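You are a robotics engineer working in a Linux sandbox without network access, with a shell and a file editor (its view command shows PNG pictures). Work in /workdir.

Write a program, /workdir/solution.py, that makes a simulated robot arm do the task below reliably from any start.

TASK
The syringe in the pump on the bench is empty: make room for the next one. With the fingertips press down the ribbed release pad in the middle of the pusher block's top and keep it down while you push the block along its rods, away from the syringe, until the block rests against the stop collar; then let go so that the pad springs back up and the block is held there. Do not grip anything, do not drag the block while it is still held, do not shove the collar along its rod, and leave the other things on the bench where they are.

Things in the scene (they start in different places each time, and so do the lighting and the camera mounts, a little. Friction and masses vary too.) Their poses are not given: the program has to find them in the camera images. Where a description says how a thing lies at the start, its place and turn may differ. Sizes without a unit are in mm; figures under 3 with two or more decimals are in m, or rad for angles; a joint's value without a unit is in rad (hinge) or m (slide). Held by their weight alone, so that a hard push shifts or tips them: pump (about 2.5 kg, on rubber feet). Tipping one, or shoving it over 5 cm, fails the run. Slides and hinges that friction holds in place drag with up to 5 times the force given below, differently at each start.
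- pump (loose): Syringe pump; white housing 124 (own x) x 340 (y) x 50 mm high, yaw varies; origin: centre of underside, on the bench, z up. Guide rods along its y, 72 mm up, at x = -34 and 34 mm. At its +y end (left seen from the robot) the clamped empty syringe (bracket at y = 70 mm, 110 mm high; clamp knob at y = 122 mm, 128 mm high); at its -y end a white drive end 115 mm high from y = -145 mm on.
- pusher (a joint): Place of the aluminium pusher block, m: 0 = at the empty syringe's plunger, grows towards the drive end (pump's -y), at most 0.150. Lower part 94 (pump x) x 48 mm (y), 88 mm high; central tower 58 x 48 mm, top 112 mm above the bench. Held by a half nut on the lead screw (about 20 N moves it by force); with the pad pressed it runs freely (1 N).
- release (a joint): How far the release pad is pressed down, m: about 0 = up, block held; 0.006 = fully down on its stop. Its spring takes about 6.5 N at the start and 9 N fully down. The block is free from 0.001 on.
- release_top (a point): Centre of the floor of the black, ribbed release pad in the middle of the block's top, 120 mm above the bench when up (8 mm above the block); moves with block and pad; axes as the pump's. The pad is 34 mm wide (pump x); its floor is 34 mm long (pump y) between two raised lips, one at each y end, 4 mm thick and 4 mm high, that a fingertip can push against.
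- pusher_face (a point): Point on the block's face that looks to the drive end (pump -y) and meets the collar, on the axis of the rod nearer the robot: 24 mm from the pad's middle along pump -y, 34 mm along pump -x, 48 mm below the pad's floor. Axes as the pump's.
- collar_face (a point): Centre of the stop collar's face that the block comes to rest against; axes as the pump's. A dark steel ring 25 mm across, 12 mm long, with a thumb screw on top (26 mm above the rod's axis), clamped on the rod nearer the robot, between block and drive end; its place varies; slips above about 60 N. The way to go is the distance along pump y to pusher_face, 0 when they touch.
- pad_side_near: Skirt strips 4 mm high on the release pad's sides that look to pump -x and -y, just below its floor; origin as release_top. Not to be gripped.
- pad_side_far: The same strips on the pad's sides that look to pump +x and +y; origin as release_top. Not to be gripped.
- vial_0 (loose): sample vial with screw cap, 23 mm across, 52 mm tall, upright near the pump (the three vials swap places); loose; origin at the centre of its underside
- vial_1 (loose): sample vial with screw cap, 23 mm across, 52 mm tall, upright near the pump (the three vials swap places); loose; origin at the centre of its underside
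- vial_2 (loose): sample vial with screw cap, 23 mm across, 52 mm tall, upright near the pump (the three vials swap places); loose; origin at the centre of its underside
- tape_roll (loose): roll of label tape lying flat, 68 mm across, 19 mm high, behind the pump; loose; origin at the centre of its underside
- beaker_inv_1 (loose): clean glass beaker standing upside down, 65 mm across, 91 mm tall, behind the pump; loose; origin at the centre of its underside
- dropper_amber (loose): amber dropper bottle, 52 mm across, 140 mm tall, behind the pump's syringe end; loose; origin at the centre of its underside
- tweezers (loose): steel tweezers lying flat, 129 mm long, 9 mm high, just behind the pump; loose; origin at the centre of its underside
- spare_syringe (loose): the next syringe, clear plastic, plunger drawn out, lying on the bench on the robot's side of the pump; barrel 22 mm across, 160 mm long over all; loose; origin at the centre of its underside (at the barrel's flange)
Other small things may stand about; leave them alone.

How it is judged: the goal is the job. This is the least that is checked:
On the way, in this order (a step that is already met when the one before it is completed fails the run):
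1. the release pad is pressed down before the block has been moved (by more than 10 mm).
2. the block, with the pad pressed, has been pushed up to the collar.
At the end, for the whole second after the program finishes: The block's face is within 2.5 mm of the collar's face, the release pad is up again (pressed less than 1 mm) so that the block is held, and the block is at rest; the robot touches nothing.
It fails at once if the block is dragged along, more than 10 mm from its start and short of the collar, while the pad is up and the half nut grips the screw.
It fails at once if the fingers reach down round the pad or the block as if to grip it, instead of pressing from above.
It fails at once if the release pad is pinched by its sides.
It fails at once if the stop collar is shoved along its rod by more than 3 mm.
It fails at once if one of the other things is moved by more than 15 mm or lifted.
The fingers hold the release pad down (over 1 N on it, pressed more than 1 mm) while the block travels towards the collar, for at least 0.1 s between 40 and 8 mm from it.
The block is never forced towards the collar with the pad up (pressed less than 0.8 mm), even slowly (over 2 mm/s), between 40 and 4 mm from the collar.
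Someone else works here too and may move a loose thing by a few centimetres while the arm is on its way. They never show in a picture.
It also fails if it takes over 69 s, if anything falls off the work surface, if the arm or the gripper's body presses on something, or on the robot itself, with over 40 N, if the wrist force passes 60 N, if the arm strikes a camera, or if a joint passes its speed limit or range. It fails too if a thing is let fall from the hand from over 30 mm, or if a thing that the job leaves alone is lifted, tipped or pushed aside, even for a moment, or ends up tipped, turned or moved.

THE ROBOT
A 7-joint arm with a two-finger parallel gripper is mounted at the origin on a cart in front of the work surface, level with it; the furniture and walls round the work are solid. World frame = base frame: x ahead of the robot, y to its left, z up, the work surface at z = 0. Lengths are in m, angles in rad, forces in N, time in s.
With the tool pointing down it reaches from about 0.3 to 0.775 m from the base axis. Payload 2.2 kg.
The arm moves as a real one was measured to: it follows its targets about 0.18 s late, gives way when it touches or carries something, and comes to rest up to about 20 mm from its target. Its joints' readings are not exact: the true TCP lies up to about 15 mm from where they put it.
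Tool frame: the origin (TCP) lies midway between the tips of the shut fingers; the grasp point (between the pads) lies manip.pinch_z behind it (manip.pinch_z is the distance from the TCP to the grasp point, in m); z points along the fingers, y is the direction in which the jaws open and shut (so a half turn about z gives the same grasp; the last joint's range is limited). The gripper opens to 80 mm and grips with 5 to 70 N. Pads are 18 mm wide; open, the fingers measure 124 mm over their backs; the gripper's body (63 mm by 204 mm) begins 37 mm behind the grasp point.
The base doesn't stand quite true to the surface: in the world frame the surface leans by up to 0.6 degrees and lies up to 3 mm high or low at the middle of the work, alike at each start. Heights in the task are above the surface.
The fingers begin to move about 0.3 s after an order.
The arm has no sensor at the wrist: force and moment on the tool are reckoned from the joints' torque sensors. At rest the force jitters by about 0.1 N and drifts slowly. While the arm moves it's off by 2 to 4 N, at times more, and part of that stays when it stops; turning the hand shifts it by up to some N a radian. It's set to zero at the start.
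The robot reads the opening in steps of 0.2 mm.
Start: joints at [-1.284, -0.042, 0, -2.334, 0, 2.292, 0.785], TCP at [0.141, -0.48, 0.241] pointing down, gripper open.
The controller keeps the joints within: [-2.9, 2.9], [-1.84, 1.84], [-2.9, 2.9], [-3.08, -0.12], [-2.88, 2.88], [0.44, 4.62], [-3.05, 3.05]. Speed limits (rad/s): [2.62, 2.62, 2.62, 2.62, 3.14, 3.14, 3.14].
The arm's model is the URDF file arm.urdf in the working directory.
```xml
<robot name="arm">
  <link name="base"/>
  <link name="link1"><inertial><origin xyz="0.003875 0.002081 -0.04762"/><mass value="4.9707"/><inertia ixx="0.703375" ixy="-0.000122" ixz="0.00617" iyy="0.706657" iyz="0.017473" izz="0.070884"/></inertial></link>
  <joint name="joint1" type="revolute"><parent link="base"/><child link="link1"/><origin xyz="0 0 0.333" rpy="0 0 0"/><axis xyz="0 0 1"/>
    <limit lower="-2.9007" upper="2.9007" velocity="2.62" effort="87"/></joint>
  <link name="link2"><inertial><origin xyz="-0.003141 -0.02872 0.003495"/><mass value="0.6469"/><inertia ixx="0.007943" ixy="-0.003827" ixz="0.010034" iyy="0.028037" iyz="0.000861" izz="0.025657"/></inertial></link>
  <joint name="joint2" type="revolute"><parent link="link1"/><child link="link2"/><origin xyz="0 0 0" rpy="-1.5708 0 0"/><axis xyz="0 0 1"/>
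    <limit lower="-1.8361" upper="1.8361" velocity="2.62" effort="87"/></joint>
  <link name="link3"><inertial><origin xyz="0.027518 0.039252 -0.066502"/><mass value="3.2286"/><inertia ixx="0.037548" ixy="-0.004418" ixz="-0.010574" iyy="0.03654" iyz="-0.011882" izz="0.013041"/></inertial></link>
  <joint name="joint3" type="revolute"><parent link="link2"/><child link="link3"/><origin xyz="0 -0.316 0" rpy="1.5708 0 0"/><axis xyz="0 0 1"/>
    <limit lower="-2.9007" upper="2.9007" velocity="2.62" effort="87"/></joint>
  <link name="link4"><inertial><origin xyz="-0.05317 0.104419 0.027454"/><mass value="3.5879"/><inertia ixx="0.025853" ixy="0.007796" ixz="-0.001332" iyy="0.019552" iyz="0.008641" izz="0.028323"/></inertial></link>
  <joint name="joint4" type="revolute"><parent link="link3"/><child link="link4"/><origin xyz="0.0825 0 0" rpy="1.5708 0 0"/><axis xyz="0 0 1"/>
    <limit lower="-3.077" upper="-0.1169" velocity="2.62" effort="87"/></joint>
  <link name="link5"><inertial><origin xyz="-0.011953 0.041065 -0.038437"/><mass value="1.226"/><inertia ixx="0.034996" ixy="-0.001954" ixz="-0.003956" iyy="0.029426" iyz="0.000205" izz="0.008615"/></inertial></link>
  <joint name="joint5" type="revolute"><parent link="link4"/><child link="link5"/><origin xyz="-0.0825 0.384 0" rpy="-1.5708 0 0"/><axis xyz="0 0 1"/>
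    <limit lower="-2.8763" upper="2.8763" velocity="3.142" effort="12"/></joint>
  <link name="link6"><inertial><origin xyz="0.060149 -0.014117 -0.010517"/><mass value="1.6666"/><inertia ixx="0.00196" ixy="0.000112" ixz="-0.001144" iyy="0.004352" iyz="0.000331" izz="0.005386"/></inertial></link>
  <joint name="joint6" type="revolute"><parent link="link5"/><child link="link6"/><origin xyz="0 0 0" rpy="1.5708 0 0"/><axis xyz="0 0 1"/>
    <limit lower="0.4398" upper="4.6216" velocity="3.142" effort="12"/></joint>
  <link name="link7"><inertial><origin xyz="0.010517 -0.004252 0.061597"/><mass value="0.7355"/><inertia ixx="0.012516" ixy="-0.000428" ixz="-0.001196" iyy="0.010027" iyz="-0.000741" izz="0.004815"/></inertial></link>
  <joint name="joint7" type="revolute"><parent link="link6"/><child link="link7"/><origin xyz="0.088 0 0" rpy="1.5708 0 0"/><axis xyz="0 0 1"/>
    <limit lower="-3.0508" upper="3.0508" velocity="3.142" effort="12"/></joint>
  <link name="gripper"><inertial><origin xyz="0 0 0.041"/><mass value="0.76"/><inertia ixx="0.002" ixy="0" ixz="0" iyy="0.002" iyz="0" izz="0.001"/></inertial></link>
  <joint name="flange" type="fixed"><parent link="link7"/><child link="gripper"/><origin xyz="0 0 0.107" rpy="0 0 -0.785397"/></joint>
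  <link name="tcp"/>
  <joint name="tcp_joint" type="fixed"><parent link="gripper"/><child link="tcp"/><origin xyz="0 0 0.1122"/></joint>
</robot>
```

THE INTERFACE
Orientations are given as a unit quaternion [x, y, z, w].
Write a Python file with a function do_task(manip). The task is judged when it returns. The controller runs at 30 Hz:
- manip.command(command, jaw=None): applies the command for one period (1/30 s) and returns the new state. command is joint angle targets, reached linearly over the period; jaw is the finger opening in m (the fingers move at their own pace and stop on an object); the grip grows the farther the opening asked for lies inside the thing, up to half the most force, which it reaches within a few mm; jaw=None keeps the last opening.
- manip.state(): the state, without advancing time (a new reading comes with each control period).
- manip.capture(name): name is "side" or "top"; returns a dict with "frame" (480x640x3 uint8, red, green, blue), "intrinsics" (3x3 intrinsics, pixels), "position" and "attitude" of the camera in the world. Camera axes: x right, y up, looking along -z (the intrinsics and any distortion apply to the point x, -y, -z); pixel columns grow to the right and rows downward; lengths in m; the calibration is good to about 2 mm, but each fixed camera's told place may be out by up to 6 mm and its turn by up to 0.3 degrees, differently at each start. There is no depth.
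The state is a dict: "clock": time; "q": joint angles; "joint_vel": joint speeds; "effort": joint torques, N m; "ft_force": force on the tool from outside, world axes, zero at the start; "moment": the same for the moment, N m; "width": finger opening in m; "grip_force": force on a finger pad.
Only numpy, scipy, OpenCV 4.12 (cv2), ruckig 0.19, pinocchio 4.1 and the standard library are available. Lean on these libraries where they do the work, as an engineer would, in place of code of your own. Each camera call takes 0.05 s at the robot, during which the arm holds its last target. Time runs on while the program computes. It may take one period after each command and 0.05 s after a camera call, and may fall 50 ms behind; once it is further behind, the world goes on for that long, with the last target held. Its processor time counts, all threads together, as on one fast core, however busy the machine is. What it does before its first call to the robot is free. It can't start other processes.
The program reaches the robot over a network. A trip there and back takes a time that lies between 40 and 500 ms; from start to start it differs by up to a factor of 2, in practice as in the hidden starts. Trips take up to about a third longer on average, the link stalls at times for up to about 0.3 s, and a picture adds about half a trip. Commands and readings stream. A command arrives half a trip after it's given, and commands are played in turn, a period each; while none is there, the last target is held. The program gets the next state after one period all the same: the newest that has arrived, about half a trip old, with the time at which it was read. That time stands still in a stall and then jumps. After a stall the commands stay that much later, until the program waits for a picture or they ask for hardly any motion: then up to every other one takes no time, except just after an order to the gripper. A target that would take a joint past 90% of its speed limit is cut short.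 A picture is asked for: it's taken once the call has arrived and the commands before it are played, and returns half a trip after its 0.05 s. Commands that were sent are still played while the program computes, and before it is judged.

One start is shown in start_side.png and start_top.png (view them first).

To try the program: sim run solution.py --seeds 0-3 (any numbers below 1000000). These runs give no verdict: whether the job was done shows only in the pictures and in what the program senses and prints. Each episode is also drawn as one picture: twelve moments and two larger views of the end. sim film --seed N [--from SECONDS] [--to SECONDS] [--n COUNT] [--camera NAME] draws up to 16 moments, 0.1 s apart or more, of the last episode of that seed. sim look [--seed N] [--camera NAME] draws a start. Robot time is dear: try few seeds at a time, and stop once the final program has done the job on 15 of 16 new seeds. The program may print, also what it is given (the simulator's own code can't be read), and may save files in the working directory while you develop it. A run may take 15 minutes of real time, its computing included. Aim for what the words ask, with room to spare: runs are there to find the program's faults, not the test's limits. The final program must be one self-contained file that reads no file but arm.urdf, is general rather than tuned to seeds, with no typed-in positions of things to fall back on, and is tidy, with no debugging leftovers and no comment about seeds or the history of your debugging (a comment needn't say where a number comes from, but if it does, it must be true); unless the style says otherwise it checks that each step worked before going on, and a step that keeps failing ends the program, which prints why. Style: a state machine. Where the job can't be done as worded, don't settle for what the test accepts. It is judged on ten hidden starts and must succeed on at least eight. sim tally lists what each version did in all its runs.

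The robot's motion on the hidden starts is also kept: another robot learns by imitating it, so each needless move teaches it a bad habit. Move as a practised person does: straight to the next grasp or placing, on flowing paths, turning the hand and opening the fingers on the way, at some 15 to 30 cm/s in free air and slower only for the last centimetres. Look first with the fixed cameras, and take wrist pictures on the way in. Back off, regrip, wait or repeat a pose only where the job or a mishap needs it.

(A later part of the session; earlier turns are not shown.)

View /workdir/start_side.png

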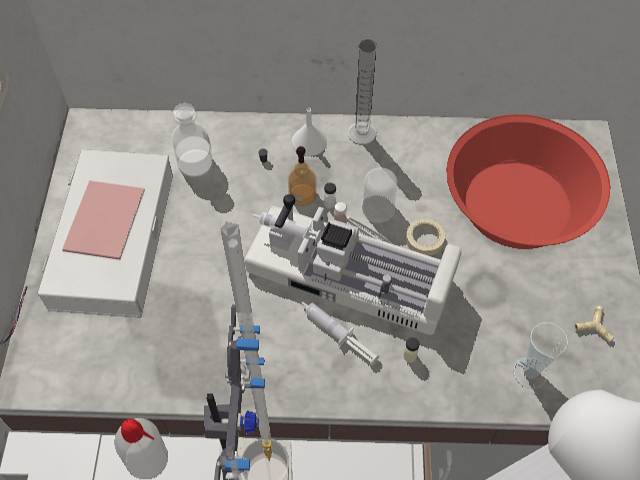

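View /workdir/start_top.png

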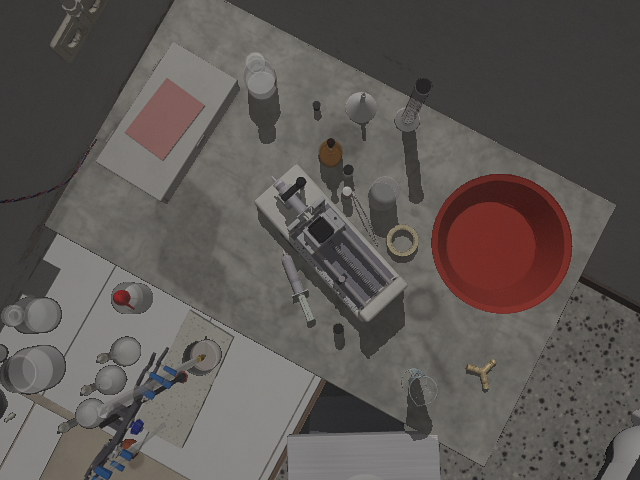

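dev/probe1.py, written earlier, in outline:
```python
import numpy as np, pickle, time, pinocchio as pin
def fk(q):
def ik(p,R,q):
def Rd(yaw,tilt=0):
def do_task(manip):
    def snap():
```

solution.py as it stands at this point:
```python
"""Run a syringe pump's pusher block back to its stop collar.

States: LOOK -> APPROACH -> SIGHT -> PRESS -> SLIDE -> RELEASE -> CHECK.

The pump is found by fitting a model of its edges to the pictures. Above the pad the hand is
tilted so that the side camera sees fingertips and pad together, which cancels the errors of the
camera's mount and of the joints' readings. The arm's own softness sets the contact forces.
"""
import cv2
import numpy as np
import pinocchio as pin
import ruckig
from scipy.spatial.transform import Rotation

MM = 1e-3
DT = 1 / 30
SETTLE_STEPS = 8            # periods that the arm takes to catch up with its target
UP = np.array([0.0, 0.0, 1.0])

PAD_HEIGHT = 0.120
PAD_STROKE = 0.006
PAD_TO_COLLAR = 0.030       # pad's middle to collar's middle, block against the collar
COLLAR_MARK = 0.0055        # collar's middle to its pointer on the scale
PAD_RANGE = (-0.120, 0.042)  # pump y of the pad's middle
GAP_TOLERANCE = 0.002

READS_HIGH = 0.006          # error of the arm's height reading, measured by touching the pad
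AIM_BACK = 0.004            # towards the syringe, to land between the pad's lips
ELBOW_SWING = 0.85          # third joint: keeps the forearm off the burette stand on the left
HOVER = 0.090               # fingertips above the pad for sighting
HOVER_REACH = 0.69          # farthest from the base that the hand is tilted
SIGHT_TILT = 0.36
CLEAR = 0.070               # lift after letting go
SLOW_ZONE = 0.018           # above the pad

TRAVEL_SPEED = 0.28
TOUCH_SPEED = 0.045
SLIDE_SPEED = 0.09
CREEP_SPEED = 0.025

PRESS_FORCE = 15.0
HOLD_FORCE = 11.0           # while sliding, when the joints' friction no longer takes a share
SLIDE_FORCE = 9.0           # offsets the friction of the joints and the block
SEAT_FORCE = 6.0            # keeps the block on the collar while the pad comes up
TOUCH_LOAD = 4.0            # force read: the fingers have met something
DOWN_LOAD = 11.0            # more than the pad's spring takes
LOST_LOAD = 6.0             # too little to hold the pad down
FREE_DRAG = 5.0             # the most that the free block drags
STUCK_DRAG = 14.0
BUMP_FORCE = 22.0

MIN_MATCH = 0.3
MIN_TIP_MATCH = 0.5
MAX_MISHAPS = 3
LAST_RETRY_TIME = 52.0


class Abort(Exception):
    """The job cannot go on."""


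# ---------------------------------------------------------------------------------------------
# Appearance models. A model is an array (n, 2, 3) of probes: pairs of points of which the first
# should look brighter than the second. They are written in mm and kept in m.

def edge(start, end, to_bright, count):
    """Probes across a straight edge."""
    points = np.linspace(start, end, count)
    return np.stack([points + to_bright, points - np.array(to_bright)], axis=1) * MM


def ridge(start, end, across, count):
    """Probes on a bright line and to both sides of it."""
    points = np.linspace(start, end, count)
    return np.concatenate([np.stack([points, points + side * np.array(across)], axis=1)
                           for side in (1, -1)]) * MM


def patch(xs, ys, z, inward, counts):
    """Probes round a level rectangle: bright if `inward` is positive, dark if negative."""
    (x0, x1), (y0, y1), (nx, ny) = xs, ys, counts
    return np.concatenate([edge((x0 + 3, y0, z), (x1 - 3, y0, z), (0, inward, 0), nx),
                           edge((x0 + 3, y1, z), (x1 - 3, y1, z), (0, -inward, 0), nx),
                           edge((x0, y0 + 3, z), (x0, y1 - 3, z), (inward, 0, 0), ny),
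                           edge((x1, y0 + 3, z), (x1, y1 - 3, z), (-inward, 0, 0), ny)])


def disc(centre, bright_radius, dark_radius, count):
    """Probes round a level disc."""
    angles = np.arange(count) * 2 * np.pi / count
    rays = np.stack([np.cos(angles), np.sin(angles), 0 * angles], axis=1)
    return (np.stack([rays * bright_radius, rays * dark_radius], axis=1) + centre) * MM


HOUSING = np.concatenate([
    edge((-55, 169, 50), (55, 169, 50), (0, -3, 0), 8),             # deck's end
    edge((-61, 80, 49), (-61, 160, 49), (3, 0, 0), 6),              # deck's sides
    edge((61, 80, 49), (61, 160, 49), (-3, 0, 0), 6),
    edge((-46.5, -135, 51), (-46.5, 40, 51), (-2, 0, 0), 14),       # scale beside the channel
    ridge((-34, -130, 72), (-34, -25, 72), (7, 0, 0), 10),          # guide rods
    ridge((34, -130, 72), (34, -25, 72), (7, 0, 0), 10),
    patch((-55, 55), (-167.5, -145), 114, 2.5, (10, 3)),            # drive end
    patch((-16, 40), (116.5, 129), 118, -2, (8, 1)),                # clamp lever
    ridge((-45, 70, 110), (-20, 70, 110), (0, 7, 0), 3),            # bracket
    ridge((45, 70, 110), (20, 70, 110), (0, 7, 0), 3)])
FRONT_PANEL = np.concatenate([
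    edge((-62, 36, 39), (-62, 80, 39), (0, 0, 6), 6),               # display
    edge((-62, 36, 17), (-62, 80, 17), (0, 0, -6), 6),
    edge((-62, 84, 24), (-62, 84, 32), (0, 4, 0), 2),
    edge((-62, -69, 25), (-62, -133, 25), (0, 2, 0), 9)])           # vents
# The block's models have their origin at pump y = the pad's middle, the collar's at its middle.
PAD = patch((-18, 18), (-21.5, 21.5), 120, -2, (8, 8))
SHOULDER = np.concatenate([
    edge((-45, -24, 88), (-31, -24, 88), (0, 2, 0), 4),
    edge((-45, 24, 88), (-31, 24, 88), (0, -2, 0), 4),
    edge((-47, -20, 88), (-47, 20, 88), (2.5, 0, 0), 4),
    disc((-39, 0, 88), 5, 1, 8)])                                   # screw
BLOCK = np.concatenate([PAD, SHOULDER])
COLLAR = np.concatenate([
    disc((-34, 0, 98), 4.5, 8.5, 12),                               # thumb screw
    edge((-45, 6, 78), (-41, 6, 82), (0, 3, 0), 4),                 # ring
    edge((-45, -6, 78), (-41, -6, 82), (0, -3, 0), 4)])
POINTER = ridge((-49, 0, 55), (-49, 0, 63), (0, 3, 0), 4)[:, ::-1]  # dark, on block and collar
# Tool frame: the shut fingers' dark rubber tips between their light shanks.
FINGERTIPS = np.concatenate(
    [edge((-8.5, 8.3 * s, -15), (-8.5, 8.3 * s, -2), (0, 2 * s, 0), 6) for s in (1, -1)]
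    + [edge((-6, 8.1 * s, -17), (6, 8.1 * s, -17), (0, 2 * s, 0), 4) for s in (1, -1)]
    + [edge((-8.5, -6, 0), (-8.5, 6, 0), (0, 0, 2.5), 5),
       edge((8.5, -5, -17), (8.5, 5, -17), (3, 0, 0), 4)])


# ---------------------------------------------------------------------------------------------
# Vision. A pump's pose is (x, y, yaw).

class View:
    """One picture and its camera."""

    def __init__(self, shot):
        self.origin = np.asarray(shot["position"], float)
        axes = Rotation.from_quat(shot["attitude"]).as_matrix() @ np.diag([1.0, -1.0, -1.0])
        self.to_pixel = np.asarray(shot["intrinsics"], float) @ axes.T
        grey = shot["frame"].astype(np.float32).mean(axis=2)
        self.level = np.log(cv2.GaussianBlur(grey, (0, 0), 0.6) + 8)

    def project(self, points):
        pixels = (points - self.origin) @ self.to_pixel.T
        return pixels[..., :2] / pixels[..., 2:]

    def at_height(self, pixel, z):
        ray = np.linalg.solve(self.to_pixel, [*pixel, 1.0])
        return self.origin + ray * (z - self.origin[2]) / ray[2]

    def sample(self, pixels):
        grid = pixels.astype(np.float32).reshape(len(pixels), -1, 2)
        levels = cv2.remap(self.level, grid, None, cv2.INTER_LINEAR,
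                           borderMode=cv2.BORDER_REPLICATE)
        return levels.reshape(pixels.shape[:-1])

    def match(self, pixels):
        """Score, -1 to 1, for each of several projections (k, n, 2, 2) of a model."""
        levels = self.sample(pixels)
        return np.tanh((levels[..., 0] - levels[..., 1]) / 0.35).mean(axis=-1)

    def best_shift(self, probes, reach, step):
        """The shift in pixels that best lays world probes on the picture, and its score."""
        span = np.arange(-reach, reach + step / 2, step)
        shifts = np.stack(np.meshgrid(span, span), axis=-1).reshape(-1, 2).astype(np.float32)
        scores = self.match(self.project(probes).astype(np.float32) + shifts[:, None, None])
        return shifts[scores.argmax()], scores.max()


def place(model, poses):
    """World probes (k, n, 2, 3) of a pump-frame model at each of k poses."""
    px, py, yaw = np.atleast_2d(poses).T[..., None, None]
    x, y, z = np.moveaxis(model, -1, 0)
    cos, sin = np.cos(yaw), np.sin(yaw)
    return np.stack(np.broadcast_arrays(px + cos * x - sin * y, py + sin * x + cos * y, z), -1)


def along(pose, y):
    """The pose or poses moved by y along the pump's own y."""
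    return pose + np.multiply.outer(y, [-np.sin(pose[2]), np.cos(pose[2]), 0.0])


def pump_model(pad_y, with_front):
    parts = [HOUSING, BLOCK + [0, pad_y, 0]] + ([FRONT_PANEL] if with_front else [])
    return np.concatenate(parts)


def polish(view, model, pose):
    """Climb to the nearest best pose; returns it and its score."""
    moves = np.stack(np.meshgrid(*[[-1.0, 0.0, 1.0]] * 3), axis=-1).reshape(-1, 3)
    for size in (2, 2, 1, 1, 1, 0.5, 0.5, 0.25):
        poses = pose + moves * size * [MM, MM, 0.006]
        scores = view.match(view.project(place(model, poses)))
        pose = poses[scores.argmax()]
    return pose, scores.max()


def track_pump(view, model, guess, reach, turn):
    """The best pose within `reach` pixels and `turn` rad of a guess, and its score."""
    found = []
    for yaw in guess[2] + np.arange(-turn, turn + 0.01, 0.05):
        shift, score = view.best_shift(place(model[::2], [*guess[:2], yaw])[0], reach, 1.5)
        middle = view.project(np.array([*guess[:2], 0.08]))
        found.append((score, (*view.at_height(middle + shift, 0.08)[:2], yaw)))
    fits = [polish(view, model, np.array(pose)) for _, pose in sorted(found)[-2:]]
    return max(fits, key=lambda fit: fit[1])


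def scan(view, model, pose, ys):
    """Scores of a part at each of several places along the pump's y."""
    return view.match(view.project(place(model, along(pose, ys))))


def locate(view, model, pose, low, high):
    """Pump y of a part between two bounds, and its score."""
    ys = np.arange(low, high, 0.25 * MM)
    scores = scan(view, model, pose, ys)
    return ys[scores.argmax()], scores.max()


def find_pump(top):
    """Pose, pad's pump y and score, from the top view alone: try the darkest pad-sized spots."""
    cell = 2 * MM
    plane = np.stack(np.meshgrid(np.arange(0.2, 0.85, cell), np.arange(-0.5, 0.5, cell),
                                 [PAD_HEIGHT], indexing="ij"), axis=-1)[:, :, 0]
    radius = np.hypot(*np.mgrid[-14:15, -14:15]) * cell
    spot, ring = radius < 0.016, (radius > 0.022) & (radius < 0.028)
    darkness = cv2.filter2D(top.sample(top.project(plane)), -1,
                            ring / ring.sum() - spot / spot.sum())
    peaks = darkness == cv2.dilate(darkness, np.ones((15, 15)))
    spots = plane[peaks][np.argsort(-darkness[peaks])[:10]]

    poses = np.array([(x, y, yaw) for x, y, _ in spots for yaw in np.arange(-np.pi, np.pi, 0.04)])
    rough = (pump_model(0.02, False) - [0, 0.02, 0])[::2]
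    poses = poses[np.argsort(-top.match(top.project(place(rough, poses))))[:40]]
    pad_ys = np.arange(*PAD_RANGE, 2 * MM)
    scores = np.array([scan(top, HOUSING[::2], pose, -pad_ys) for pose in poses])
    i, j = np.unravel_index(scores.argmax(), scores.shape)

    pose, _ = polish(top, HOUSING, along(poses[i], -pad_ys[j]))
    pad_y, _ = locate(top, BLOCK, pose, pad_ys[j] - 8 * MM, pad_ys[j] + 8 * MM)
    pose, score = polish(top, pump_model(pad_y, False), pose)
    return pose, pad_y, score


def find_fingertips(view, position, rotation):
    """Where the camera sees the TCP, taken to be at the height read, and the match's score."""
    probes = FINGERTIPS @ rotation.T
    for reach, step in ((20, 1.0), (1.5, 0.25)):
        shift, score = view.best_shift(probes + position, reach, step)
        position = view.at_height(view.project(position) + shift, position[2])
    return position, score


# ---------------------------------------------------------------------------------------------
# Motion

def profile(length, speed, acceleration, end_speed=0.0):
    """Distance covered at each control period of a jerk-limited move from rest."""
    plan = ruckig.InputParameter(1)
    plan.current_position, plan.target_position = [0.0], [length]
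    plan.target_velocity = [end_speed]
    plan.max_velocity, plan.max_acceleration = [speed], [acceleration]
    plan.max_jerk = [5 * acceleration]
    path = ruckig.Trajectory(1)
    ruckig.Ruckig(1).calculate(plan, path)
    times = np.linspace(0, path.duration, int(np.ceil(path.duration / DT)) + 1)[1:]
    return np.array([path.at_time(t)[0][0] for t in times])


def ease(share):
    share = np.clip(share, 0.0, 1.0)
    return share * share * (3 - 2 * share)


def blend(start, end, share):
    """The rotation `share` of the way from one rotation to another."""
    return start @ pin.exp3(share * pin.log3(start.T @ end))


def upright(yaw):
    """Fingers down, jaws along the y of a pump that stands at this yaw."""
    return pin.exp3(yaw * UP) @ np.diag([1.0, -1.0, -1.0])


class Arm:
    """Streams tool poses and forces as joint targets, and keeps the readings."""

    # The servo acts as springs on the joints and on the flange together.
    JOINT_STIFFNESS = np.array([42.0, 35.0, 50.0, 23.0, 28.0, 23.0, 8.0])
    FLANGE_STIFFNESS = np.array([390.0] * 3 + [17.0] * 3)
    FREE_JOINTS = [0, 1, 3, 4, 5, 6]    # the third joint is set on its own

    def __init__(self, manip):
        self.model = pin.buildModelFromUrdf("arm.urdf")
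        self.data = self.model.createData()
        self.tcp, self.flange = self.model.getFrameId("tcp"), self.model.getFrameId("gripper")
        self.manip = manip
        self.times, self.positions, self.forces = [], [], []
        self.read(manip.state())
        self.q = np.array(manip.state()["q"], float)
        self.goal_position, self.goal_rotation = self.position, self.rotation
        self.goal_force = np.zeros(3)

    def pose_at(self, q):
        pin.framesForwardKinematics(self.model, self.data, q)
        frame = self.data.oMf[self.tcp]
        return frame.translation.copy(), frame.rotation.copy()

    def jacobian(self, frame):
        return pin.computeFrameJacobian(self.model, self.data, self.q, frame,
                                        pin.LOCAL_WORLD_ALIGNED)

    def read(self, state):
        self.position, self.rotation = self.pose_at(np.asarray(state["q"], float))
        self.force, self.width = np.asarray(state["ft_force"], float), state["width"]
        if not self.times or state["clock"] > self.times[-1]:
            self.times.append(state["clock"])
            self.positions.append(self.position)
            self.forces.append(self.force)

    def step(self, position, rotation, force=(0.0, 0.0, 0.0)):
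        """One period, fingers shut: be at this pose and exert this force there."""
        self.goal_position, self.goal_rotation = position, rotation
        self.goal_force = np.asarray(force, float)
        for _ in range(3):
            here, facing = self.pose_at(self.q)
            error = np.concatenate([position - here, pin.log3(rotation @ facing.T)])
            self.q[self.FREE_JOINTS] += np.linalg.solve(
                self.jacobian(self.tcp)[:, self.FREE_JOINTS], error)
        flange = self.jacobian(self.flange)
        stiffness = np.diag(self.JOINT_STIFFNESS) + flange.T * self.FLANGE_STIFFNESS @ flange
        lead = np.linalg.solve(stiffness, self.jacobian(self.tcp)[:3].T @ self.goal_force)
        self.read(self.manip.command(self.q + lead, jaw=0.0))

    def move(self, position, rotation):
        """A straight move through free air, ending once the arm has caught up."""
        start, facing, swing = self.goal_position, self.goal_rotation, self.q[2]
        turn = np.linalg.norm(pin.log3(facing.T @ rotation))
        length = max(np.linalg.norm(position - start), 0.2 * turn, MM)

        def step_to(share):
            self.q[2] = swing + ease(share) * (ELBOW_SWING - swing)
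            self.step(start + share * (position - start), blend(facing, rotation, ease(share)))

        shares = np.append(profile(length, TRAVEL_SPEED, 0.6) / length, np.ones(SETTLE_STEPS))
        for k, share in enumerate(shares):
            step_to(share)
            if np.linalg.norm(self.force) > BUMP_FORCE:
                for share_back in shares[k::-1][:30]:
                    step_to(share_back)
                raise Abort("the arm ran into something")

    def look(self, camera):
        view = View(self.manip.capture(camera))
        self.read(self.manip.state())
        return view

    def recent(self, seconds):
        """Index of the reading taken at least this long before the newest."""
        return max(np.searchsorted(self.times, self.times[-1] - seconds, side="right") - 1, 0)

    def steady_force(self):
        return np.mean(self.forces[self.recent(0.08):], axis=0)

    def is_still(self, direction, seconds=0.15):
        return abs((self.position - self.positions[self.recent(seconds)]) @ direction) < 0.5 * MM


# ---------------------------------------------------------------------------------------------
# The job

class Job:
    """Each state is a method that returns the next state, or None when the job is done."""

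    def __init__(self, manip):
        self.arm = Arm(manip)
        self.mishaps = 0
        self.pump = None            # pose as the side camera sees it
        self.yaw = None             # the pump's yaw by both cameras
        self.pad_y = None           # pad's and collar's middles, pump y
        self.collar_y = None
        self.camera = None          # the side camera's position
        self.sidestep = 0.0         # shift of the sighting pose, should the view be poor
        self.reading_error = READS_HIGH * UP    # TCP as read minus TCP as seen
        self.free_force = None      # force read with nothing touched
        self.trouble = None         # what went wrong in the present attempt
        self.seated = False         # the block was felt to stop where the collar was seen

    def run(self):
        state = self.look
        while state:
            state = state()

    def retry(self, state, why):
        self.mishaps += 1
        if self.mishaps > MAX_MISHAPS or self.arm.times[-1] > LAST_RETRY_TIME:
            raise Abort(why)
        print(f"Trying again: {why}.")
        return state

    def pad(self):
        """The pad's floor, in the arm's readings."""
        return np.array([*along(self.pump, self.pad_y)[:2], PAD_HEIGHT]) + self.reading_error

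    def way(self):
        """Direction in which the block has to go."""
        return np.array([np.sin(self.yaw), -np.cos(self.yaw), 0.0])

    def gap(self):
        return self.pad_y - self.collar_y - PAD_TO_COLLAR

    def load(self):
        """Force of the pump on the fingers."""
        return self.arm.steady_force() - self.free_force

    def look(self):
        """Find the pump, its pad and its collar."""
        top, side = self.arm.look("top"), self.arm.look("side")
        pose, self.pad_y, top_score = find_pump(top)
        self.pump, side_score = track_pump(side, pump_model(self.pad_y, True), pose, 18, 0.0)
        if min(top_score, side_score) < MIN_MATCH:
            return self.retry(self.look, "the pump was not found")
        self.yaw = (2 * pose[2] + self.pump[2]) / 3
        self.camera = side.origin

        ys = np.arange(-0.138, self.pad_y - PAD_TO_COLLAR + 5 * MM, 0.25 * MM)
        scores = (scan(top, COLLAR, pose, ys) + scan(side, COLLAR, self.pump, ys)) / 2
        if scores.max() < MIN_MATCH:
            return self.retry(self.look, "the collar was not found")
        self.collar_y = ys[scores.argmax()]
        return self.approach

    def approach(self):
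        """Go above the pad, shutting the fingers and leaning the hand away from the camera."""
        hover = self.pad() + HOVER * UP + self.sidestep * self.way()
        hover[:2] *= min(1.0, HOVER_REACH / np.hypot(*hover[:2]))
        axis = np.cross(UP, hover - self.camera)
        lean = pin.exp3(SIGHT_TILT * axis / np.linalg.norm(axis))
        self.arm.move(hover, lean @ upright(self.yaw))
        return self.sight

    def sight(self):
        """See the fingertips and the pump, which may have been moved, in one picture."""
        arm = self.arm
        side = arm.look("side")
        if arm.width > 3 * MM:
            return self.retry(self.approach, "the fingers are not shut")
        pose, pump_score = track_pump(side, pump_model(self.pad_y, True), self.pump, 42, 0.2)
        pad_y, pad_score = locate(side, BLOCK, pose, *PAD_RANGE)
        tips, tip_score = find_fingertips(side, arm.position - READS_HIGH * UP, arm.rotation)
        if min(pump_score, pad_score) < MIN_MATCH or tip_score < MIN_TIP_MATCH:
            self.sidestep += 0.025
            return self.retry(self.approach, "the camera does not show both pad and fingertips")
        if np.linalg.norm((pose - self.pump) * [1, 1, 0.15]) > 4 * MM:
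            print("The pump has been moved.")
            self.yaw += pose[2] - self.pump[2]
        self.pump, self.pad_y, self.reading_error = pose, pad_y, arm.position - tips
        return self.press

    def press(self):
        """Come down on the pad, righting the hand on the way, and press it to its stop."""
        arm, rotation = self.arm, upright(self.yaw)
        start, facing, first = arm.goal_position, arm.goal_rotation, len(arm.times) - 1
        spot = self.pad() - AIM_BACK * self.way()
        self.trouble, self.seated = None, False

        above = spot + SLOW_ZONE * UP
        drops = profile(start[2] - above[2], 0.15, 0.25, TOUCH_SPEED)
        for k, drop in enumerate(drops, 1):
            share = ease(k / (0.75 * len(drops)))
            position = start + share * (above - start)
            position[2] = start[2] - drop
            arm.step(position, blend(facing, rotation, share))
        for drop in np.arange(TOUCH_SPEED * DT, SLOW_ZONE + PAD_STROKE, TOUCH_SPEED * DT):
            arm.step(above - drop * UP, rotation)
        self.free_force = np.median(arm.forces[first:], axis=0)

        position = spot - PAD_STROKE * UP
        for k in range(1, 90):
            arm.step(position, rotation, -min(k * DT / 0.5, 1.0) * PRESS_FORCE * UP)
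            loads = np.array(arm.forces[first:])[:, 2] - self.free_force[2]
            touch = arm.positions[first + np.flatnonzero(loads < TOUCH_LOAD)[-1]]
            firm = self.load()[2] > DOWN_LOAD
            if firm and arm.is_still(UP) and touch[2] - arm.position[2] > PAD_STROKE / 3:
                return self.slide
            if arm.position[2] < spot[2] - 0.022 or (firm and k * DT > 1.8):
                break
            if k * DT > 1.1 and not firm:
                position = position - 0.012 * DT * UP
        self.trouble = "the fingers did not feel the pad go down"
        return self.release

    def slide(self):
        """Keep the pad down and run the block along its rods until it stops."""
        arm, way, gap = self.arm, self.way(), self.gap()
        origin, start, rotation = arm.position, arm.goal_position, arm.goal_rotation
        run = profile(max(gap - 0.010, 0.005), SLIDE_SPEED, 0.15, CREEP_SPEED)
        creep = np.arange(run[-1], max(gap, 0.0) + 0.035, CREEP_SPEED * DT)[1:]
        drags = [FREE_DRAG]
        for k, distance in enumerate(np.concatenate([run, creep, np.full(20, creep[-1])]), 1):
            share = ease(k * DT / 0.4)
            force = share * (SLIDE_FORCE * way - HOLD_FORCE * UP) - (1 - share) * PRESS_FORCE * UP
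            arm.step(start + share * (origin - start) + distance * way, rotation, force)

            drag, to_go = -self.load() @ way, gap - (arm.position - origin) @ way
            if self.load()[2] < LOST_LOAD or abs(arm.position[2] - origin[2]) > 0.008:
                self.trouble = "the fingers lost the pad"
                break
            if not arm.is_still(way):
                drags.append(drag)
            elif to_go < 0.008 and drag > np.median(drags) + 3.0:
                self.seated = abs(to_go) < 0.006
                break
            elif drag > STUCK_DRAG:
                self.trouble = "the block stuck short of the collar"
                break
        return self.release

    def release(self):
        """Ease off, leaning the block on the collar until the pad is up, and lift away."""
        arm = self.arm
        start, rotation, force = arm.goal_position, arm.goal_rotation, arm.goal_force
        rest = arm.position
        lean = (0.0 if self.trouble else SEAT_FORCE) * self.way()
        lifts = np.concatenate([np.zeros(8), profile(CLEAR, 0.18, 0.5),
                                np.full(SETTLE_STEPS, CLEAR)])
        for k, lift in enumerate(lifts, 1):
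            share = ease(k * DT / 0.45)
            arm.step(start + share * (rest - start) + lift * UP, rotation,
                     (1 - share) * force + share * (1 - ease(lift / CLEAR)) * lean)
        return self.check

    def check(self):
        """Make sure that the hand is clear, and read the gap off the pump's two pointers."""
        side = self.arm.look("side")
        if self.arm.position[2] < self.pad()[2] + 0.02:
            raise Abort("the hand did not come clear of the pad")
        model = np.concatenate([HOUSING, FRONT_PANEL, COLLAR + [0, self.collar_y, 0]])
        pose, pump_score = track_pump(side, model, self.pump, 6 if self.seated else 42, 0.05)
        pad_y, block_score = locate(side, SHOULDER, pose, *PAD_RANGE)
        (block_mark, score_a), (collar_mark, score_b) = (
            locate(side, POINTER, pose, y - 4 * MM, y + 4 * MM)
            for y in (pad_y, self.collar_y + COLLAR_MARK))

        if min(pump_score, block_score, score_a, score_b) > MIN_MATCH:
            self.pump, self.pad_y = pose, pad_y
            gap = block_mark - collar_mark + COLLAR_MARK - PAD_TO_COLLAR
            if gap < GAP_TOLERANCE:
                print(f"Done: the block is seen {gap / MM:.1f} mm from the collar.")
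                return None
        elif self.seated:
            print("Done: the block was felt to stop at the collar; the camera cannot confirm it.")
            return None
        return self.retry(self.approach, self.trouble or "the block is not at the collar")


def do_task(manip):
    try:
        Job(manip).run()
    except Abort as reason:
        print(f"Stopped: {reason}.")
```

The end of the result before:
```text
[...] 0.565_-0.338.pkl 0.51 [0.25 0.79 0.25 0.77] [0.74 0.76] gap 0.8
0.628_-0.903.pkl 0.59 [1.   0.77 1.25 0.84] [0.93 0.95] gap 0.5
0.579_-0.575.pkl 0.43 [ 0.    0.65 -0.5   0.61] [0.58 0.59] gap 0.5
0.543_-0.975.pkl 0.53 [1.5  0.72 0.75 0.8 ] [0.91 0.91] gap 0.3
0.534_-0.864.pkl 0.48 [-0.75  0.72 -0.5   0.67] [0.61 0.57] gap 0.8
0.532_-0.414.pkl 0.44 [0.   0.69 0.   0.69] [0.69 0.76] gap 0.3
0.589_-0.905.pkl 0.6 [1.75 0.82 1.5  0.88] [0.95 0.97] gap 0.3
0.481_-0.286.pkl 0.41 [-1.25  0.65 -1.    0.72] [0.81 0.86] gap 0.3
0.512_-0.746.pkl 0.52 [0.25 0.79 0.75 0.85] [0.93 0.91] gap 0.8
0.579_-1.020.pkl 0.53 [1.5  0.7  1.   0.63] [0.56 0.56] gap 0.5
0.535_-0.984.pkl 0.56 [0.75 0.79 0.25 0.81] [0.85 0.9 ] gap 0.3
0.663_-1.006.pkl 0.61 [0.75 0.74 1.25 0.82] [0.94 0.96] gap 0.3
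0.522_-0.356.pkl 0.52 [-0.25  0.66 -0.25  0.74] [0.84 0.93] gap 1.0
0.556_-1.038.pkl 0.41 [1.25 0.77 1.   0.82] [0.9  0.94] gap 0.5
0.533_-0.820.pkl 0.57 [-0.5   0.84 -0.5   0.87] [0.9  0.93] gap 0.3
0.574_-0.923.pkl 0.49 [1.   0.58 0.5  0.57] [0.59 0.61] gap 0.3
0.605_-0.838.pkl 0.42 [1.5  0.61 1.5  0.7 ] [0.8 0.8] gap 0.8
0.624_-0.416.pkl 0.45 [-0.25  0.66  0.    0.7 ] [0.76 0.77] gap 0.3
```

```bash
cd /workdir; python - <<'E'
s=open('solution.py').read()
def rep(a,b):
    global s
    assert s.count(a)==1,a
    s=s.replace(a,b)
rep("READS_HIGH = 0.006 ","READS_HIGH = 0.004 ")
rep("AIM_BACK = 0.004            # towards the syringe, to land between the pad's lips\n","FALLS_SHORT = 0.0045        # coming down, the arm lands this much nearer its base than asked\nAIM_BACK = 0.002            # towards the syringe: keeps the fingertips off the leading lip\n")
rep("""        spot = self.pad() - AIM_BACK * self.way()
""","""        spot = self.pad() - AIM_BACK * self.way()
        spot[:2] *= 1 + FALLS_SHORT / np.hypot(*spot[:2])
""")
rep("""        model = np.concatenate([HOUSING, FRONT_PANEL, COLLAR + [0, self.collar_y, 0]])
        pose, pump_score = track_pump(side, model, self.pump, 6 if self.seated else 42, 0.05)
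        pad_y, block_score""","""        pose = self.pump
        if not self.seated:
            pose, _ = track_pump(side, np.concatenate([HOUSING, FRONT_PANEL]), pose, 42, 0.2)
        pad_y, block_score""")
rep("""        if min(pump_score, block_score, score_a, score_b) > MIN_MATCH:
            self.pump, self.pad_y = pose, pad_y
""","""        if min(block_score, score_a, score_b) > MIN_MATCH:
            self.follow(pose, pad_y)
""")
rep("""        if np.linalg.norm((pose - self.pump) * [1, 1, 0.15]) > 4 * MM:
            print("The pump has been moved.")
            self.yaw += pose[2] - self.pump[2]
        self.pump, self.pad_y, self.reading_error = pose, pad_y, arm.position - tips
""","""        self.follow(pose, pad_y)
        self.reading_error = arm.position - tips
""")
rep('''    def look(self):
        """Find''','''    def follow(self, pose, pad_y):
        """Take over a new sight of the pump and its block."""
        if np.linalg.norm((pose - self.pump) * [1, 1, 0.15]) > 4 * MM:
            print("The pump has been moved.")
            self.yaw += pose[2] - self.pump[2]
        self.pump, self.pad_y = pose, pad_y

    def look(self):
        """Find''')
open('solution.py','w').write(s)
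E
python - <<'E'
import sys,pickle,glob; sys.path.insert(0,'/workdir')
from solution import *
for f in glob.glob('/workdir/data/run_*')+glob.glob('/workdir/data/old/*'):
    log,pics,snaps=pickle.load(open(f,'rb')); j=snaps[-2][1]; side=View(pics[-1][2]); pose=j['pump']
    pad_y, bs = locate(side, SHOULDER, pose, *PAD_RANGE)
    r=[locate(side, POINTER, pose, y - 4 * MM, y + 4 * MM) for y in (pad_y, j['collar_y'] + COLLAR_MARK)]
    p2,sc=track_pump(side, np.concatenate([HOUSING, FRONT_PANEL]), pose, 42, 0.2)
    print(f[-16:],np.round([bs,r[0][1],r[1][1]],2),'gap %.1f'%((r[0][0]-r[1][0]-.0245)*1e3),'wide',((p2-pose)*1e3).round(1),round(sc,2))
E
cd /workdir
mk(){ cat solution.py dev/wrap_tail.py > dev/$1.py; cat >> dev/$1.py; }
mk f_moved <<'E'
_l=Job.look
def look(self):
    r=_l(self); self.pump=self.pump+[-.025,-.03,.13]; self.yaw+=.13; return r
Job.look=look
E
mk f_miss <<'E'
_s=Job.sight
def sight(self):
    r=_s(self)
    if not self.mishaps: self.reading_error=self.reading_error+.031*np.array([np.cos(self.yaw),np.sin(self.yaw),0])
    return r
Job.sight=sight
E
mk f_short <<'E'
_s=Job.slide
def slide(self):
    if self.mishaps: return _s(self)
    self.collar_y+=.045; r=_s(self); self.collar_y-=.045; return r
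Job.slide=slide
E
mv data/run_* data/old/
(sim run dev/f_moved.py --seeds 20 & sim run dev/f_miss.py --seeds 21 & sim run dev/f_short.py --seeds 22 & wait) | grep -v -e '^1 run' -e printed; python dev/ana.py 3
```

```text
0.533_-0.475.pkl [0.85 0.83 0.86] gap 0.5 wide [-0.5  0.3  1.5] 0.47
0.482_-0.263.pkl [0.73 0.68 0.77] gap 1.0 wide [  2.3   3.9 -19.5] 0.5
0.565_-0.338.pkl [0.79 0.75 0.75] gap 0.8 wide [ 1.2  2.4 -5. ] 0.49
0.628_-0.903.pkl [0.77 0.93 0.95] gap 0.8 wide [ 0.  -0.5 -4.5] 0.57
0.579_-0.575.pkl [0.65 0.59 0.6 ] gap 0.5 wide [ 0.8  0.3 -6. ] 0.43
0.543_-0.975.pkl [0.72 0.91 0.9 ] gap 0.0 wide [0.  0.5 7.5] 0.52
0.534_-0.864.pkl [0.74 0.59 0.59] gap 0.8 wide [ 1.2 -0.2  4.5] 0.49
0.532_-0.414.pkl [0.7  0.71 0.77] gap 0.3 wide [  2.6   3.4 -20. ] 0.44
0.589_-0.905.pkl [0.82 0.96 0.97] gap 0.5 wide [-0.5  0.   1.5] 0.57
0.481_-0.286.pkl [0.69 0.82 0.85] gap 0.5 wide [-0.5  0.3 -9. ] 0.4
0.512_-0.746.pkl [0.79 0.93 0.91] gap 1.3 wide [ 0.  0. -0.] 0.49
0.579_-1.020.pkl [0.69 0.55 0.56] gap 0.5 wide [-0.7 -0.4 -3.5] 0.52
0.535_-0.984.pkl [0.79 0.85 0.9 ] gap 0.3 wide [-0.2 -0.3 -1.5] 0.55
0.663_-1.006.pkl [0.74 0.95 0.94] gap 0.3 wide [-0.2  0.  -1.5] 0.59
0.522_-0.356.pkl [0.67 0.85 0.93] gap 1.0 wide [-0.  -0.3 -4.5] 0.5
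0.556_-1.038.pkl [0.78 0.92 0.95] gap 0.3 wide [ 0.3 -0.5  1.5] 0.38
0.533_-0.820.pkl [0.84 0.93 0.93] gap 0.3 wide [ 0.   0.8 -0. ] 0.55
0.574_-0.923.pkl [0.58 0.61 0.61] gap 0.5 wide [-0.6  0.1 -5. ] 0.5
0.605_-0.838.pkl [0.61 0.8  0.8 ] gap 0.8 wide [-0.3 -0.2 -0. ] 0.39
0.624_-0.416.pkl [0.57 0.74 0.74] gap 0.5 wide [ -0.  -0. -12.] 0.45
seed 20: ran (13.07 s, 0.22 s of it while the program computed)
  peaks (forces smoothed over 0.04 s; joint_speed as a share of its limit): {'wrist_N': 21.58, 'joint_speed': 0.28}
    look 0.78; approach 4.45; The pump has been moved.
    sight 4.91; press 7.55; slide 9.65; release 11.18; Done: the block is seen -0.7 mm from the collar.
    check 11.64; 
    id 0.552_-0.493
seed 21: ran (14.12 s, 0.22 s of it while the program computed)
  peaks (forces smoothed over 0.04 s; joint_speed as a share of its limit): {'wrist_N': 20.2, 'joint_speed': 0.3}
    look 0.75; approach 4.67; sight 5.12; press 7.66; slide 10.69; release 12.22; Done: the block is seen 0.0 mm from the collar.
    check 12.68; 
    id 0.560_-0.974
seed 21 drawn, picture: /workdir/pics/film_32_21.png
seed 20 drawn, picture: /workdir/pics/film_33_20.png
seed 22: ran (21.89 s, 0.37 s of it while the program computed)
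  peaks (forces smoothed over 0.04 s; joint_speed as a share of its limit): {'wrist_N': 21.98, 'joint_speed': 0.39}
    look 0.67; approach 4.42; sight 5.07; press 7.67; slide 11.44; release 12.97; Trying again: the block is not at the collar.
    check 13.37; approach 14.64; sight 15.03; press 17.63; slide 18.53; release 20.07; Done: the block is seen 0.0 mm from the collar.
    check 20.48; 
    id 0.597_-0.522
seed 22 drawn, picture: /workdir/pics/film_34_22.png
0.552_-0.493 r 0.61 err [ 1.3 -3.2  4. ] touch [ -1.7   1.2 123.5] down [ -1.7   1.  117.6] F [-3.8 -1.3 15.3] gap 59.5 went 61.2 Fz 15.2..20.1 drag 3.7 push 12.2 pull -4.4 seated True endgap 0.0 shift [0. 0. 0.] None
0.560_-0.974 r 0.63 err [ 34.6 -31.8   4. ] touch [ -0.6   1.4 117.7] down [ -0.7   1.  115.3] F [ 1.7 -1.  12.9] gap 109.0 went 114.9 Fz 13.0..19.3 drag 8.2 push 14.9 pull -1.6 seated True endgap 1.0 shift [0. 0. 0.] None
0.597_-0.522 r 0.63 err [10.6 -7.1  4. ] touch [  -3.2 -109.3  125.4] down [  -3.2 -109.6  118.7] F [-2.4 -0.9 17.2] gap 114.5 went 5.3 Fz 13.8..22.3 drag 3.5 push 12.8 pull -1.3 seated False endgap 4.0 shift [-0.3 -0.  -1.5] None
```

```bash
cd /workdir; python dev/ana.py 0.560_-0.974 2 | sed -n '20,75p'; python dev/ana.py 0.597_-0.522 5 | sed -n '15,40p'
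```

```text
press 6.53 [  1.5   6.2 134.5] [0. 0. 0.] [ -0.    2.5 157.6] [ 1.2  0.4 -0.8]
press 6.59 [  1.5   6.2 131.5] [0. 0. 0.] [  0.1   2.3 152.5] [ 0.5  0.9 -0.8]
press 6.67 [  1.5   6.2 128.5] [0. 0. 0.] [  0.    2.4 147.2] [0.6 0.4 0.4]
press 6.73 [  1.5   6.2 125.5] [0. 0. 0.] [ -0.    2.4 143.4] [ 0.9  0.1 -0.1]
press 6.79 [  1.5   6.2 122.5] [0. 0. 0.] [ -0.1   2.4 140.7] [-0.  -0.3 -0.5]
press 6.87 [  1.5   6.2 119.5] [0. 0. 0.] [ -0.1   2.4 137.6] [ 0.8  0.7 -0.5]
press 6.92 [  1.5   6.2 118. ] [ 0.  0. -2.] [ -0.1   2.4 135.4] [0.9 0.9 0. ]
press 7.00 [  1.5   6.2 118. ] [ 0.  0. -4.] [ -0.1   2.4 132.5] [ 0.2  0.7 -0.1]
press 7.06 [  1.5   6.2 118. ] [ 0.  0. -6.] [ -0.1   2.3 130.2] [ 1.7 -0.2 -0.3]
press 7.13 [  1.5   6.2 118. ] [ 0.  0. -8.] [ -0.1   2.2 127. ] [1.2 1.3 0.5]
press 7.19 [  1.5   6.2 118. ] [  0.   0. -10.] [ -0.2   2.1 124.5] [ 1.5  1.3 -0.1]
press 7.26 [  1.5   6.2 118. ] [  0.   0. -12.] [ -0.2   1.9 121.3] [ 1.2  0.6 -0.9]
press 7.33 [  1.5   6.2 118. ] [  0.   0. -14.] [ -0.6   1.4 117.7] [ 1.1  0.9 -0.1]
press 7.40 [  1.5   6.2 118. ] [  0.   0. -15.] [ -0.5   1.2 115.5] [-1.1 -4.7 10.6]
press 7.46 [  1.5   6.2 118. ] [  0.   0. -15.] [ -0.7   1.2 115.5] [ 0.9 -1.8  9. ]
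press 7.53 [  1.5   6.2 118. ] [  0.   0. -15.] [ -0.7   1.1 115.5] [ 1.3 -1.6  9.7]
press 7.59 [  1.5   6.2 118. ] [  0.   0. -15.] [ -0.7   1.1 115.4] [ 1.7 -1.2 10.8]
press 7.66 [  1.5   6.2 118. ] [  0.   0. -15.] [ -0.7   1.  115.3] [ 1.7 -1.  12.9]
slide 7.73 [  1.3   5.8 117.8] [  0.   -0.7 -14.7] [ -0.7   1.  115.2] [ 1.4 -0.9 14.6]
slide 7.79 [  0.9   4.6 117.3] [ -0.   -2.3 -14. ] [ -0.7   1.  115.2] [ 1.4 -0.8 14.6]
slide 7.87 [  0.4   2.6 116.7] [  0.   -4.5 -13. ] [ -0.7   1.  115.2] [ 1.4 -0.6 14.7]
slide 7.93 [ -0.1   0.1 116. ] [ -0.   -6.7 -12. ] [ -0.7   1.  115.2] [ 1.4 -0.7 14.6]
slide 8.00 [ -0.6  -2.9 115.5] [ -0.   -8.3 -11.3] [ -0.7   1.  115.2] [ 1.3 -0.7 14.6]
slide 8.06 [ -0.7  -5.9 115.3] [  0.  -9. -11.] [ -0.7   1.  115.2] [ 1.3 -0.6 14.5]
slide 8.13 [ -0.7  -9.3 115.3] [  0.  -9. -11.] [ -0.6   0.8 115.2] [ 0.7  0.4 15.5]
slide 8.19 [ -0.7 -13.2 115.3] [  0.  -9. -11.] [ -0.6   0.7 115.1] [ 0.3  2.1 16.5]
slide 8.27 [ -0.7 -17.9 115.3] [  0.  -9. -11.] [ -0.6   0.5 115. ] [ 0.4  4.2 17.5]
slide 8.33 [ -0.7 -23.1 115.3] [  0.  -9. -11.] [ -0.6   0.3 114.9] [ 0.1  6.7 16.3]
slide 8.39 [ -0.7 -28.9 115.3] [  0.  -9. -11.] [ -0.6   0.1 114.9] [ 0.4  7.6 16.3]
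slide 8.46 [ -0.7 -34.8 115.3] [  0.  -9. -11.] [ -0.6  -0.7 114.8] [ 0.4  8.2 17. ]
slide 8.53 [ -0.7 -40.8 115.3] [  0.  -9. -11.] [ -0.6  -2.6 114.8] [-0.5  9.  17.2]
slide 8.59 [ -0.7 -46.8 115.3] [  0.  -9. -11.] [ -0.6  -4.8 114.8] [-0.3  8.2 16.4]
slide 8.66 [ -0.7 -52.8 115.3] [  0.  -9. -11.] [ -0.7  -8.  114.8] [-0.6  9.3 16.7]
slide 8.73 [ -0.7 -58.7 115.3] [  0.  -9. -11.] [ -0.7 -12.4 114.8] [-2.2  7.8 16.5]
slide 8.79 [ -0.7 -64.7 115.3] [  0.  -9. -11.] [ -0.8 -16.4 114.9] [-0.4  8.6 17.2]
slide 8.86 [ -0.7 -70.6 115.3] [  0.  -9. -11.] [ -0.9 -21.4 114.9] [-1.8  9.3 17. ]
slide 8.93 [ -0.7 -76.1 115.3] [  0.  -9. -11.] [ -1.  -27.7 115. ] [-0.9  8.8 17.5]
slide 8.99 [ -0.7 -81.1 115.3] [  0.  -9. -11.] [ -1.1 -32.8 115. ] [-2.1  8.3 16.8]
slide 9.07 [ -0.7 -85.4 115.3] [  0.  -9. -11.] [ -1.3 -39.5 115.1] [-1.6  8.6 17.9]
slide 9.13 [ -0.7 -89.  115.3] [  0.  -9. -11.] [ -1.4 -45.4 115.2] [-1.4  8.7 17.5]
slide 9.20 [ -0.7 -92.  115.3] [  0.  -9. -11.] [ -1.5 -51.4 115.2] [-1.   8.7 17.6]
slide 9.26 [ -0.7 -94.4 115.3] [  0.  -9. -11.] [ -1.6 -56.7 115.3] [-1.6  8.1 17.6]
slide 9.32 [ -0.7 -96.3 115.3] [  0.  -9. -11.] [ -1.7 -62.5 115.4] [-1.6  8.8 17.4]
slide 9.39 [ -0.7 -98.  115.3] [  0.  -9. -11.] [ -1.8 -68.2 115.4] [-1.2  8.7 19.3]
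slide 9.47 [ -0.7 -99.7 115.3] [  0.  -9. -11.] [ -1.9 -74.  115.5] [-1.4  7.5 19.1]
slide 9.53 [  -0.7 -101.3  115.3] [  0.  -9. -11.] [ -2.  -78.6 115.6] [-1.7  8.1 17.6]
slide 9.60 [  -0.7 -103.   115.3] [  0.  -9. -11.] [ -2.1 -82.6 115.6] [-0.6  7.3 17.6]
slide 9.66 [  -0.7 -104.7  115.3] [  0.  -9. -11.] [ -2.1 -85.6 115.7] [-1.8  8.4 17.8]
slide 9.73 [  -0.7 -106.3  115.3] [  0.  -9. -11.] [ -2.2 -88.7 115.7] [-1.9  8.4 17.2]
slide 9.79 [  -0.7 -108.   115.3] [  0.  -9. -11.] [ -2.2 -90.8 115.8] [-2.2  6.7 16.6]
slide 9.87 [  -0.7 -109.7  115.3] [  0.  -9. -11.] [ -2.2 -92.9 115.8] [-1.6  8.2 17.3]
slide 9.93 [  -0.7 -111.3  115.3] [  0.  -9. -11.] [ -2.3 -94.5 115.8] [-1.4  9.  18.1]
slide 9.99 [  -0.7 -113.   115.3] [  0.  -9. -11.] [ -2.3 -96.1 115.8] [-1.3  9.1 17.8]
slide 10.07 [  -0.7 -114.7  115.3] [  0.  -9. -11.] [ -2.3 -97.9 115.8] [-2.   8.7 17.6]
slide 10.12 [  -0.7 -116.3  115.3] [  0.  -9. -11.] [ -2.3 -99.3 115.8] [-1.2  8.  18.9]
slide 10.20 [  -0.7 -118.   115.3] [  0.  -9. -11.] [  -2.4 -101.1  115.9] [-1.   8.4 17.6]
press 7.53 [  3.4   4.9 118. ] [  0.   0. -15.] [  0.3   2.4 117.7] [-2.7 -2.4 15.1]
slide 7.71 [  3.3   4.9 118. ] [  0.   -0.2 -14.9] [  0.2   2.4 117.6] [-1.7 -1.8 16.7]
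slide 7.88 [  1.8   2.7 117.8] [  0.   -4.5 -13. ] [  0.2   2.4 117.6] [-1.8 -1.7 16.8]
slide 8.04 [  0.3  -2.8 117.6] [  0.   -8.8 -11.1] [  0.2   2.4 117.6] [-1.8 -1.6 16.8]
slide 8.20 [  0.2 -11.2 117.6] [  0.  -9. -11.] [  0.3   2.1 117.5] [-2.6  2.8 17.6]
slide 8.38 [  0.2 -23.1 117.6] [  0.  -9. -11.] [  0.4  -1.7 117.5] [-3.7  3.7 18.8]
slide 8.54 [  0.2 -36.  117.6] [  0.  -9. -11.] [  0.3 -11.4 117.6] [-3.9  2.7 19.5]
slide 8.71 [  0.2 -46.7 117.6] [  0.  -9. -11.] [  0.1 -21.8 117.7] [-5.2  3.3 19.9]
slide 8.88 [  0.2 -53.5 117.6] [  0.  -9. -11.] [ -0.1 -33.8 117.8] [-5.1  3.9 19.9]
slide 9.04 [  0.2 -57.9 117.6] [  0.  -9. -11.] [ -0.3 -46.1 118. ] [-4.9  2.9 21. ]
slide 9.21 [  0.2 -62.1 117.6] [  0.  -9. -11.] [ -0.4 -55.9 118.1] [-4.6  3.3 19.8]
slide 9.38 [  0.2 -66.3 117.6] [  0.  -9. -11.] [ -0.5 -61.9 118.2] [-4.2  3.5 20. ]
slide 9.54 [  0.2 -70.4 117.6] [  0.  -9. -11.] [ -0.6 -66.  118.2] [-4.5  4.4 19.6]
slide 9.71 [  0.2 -74.6 117.6] [  0.  -9. -11.] [ -0.6 -69.9 118.2] [-5.   3.5 20.5]
slide 9.88 [  0.2 -78.8 117.6] [  0.  -9. -11.] [ -0.7 -74.1 118.3] [-4.6  3.8 20.1]
slide 10.04 [  0.2 -82.9 117.6] [  0.  -9. -11.] [ -0.7 -78.3 118.3] [-4.5  3.4 20.9]
slide 10.21 [  0.2 -87.1 117.6] [  0.  -9. -11.] [ -0.7 -82.5 118.4] [-5.   3.2 20.9]
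slide 10.38 [  0.2 -91.3 117.6] [  0.  -9. -11.] [ -0.8 -86.7 118.4] [-4.3  3.5 20.4]
slide 10.54 [  0.2 -95.4 117.6] [  0.  -9. -11.] [ -0.8 -90.9 118.5] [-4.8  3.1 20.8]
slide 10.71 [  0.2 -99.6 117.6] [  0.  -9. -11.] [ -0.9 -95.1 118.5] [-4.8  4.4 21.4]
slide 10.88 [   0.2 -101.3  117.6] [  0.  -9. -11.] [ -0.9 -99.4 118.5] [-5.   2.4 21.1]
slide 11.03 [   0.2 -101.3  117.6] [  0.  -9. -11.] [  -1.  -103.4  118.6] [-5.2  3.3 21.3]
slide 11.21 [   0.2 -101.3  117.6] [  0.  -9. -11.] [  -1.  -107.2  118.6] [-4.9  3.3 20.4]
slide 11.38 [   0.2 -101.3  117.6] [  0.  -9. -11.] [  -1.1 -108.2  118.7] [-4.5  3.9 20.5]
release 11.54 [   0.1 -102.1  117.7] [-0.  -8.6 -9.6] [  -1.1 -108.2  118.7] [-4.3  3.9 20.5]
release 11.70 [  -0.6 -105.7  118.3] [-0.  -7.1 -4. ] [  -1.1 -108.2  118.7] [-4.4  3.9 20.5]
```

```bash
cd /workdir; python - <<'E'
s=open('solution.py').read()
def rep(a,b):
    global s
    assert s.count(a)==1,a
    s=s.replace(a,b)
rep("""            loads = np.array(arm.forces[first:])[:, 2] - self.free_force[2]
            touch = arm.positions[first + np.flatnonzero(loads < TOUCH_LOAD)[-1]]
""","")
rep("touch[2] - arm.position[2] > PAD_STROKE / 3:","self.stroke(first) > MIN_STROKE:")
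rep("GAP_TOLERANCE = 0.002\n","MIN_STROKE = 0.0025         # giving way this far tells the pad from the rigid block\nGAP_TOLERANCE = 0.002\n")
rep('''    def follow(self''','''    def stroke(self, first):
        """How far the fingers have sunk under load, by the readings from `first` on."""
        heights = np.array(self.arm.positions[first:])[:, 2] - self.arm.position[2]
        loads = np.array(self.arm.forces[first:])[:, 2] - self.free_force[2]
        return heights[(loads > TOUCH_LOAD) & (heights < 2 * PAD_STROKE)].max(initial=0.0)

    def follow(self''')
open('solution.py','w').write(s)
import sys,pickle,glob; sys.path.insert(0,'dev'); sys.path.insert(0,'.')
from solution import *
from probe1 import fk
for f in glob.glob('data/run_*')+glob.glob('data/old/*'):
    log,pics,snaps=pickle.load(open(f,'rb')); j=[d for n,d in snaps if n=='press'][0]
    i=[k for k,l in enumerate(log) if l[0]=='slide'][0]; L=[l[2] for l in log[:i] if l[0]=='press']
    h=np.array([fk(s['q'])[0][2] for s in L]); h-=h[-1]; F=np.array([s['ft_force'][2] for s in L])-j['free_force'][2]
    m=(F>4)&(h<.012); print(f[-16:-4],'stroke %.1f'%(h[m].max()*1e3),'samples',(m&(h>.0025)).sum(),'max free-air load %.1f'%F[h>.011].max())
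E
```

```text
0.560_-0.974 stroke 0.5 samples 0 max free-air load 1.1
0.552_-0.493 stroke 4.9 samples 6 max free-air load 0.9
0.597_-0.522 stroke 5.5 samples 8 max free-air load 1.5
0.579_-0.575 stroke 6.3 samples 10 max free-air load 2.2
0.543_-0.975 stroke 5.9 samples 8 max free-air load 1.1
0.534_-0.864 stroke 9.5 samples 14 max free-air load 1.1
0.533_-0.475 stroke 5.8 samples 7 max free-air load 1.5
0.532_-0.414 stroke 6.3 samples 9 max free-air load 1.7
0.589_-0.905 stroke 6.9 samples 11 max free-air load 1.5
0.481_-0.286 stroke 5.8 samples 9 max free-air load 1.5
0.512_-0.746 stroke 5.7 samples 9 max free-air load 1.5
0.579_-1.020 stroke 6.2 samples 9 max free-air load 1.6
0.482_-0.263 stroke 5.7 samples 6 max free-air load 1.9
0.565_-0.338 stroke 6.3 samples 8 max free-air load 1.3
0.535_-0.984 stroke 6.0 samples 10 max free-air load 1.3
0.663_-1.006 stroke 6.7 samples 10 max free-air load 1.4
0.628_-0.903 stroke 5.5 samples 8 max free-air load 0.7
0.522_-0.356 stroke 5.7 samples 7 max free-air load 1.4
0.556_-1.038 stroke 5.6 samples 9 max free-air load 1.2
0.533_-0.820 stroke 5.7 samples 10 max free-air load 1.2
0.574_-0.923 stroke 5.4 samples 8 max free-air load 1.9
0.605_-0.838 stroke 6.7 samples 11 max free-air load 1.2
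0.624_-0.416 stroke 7.0 samples 11 max free-air load 1.0
```

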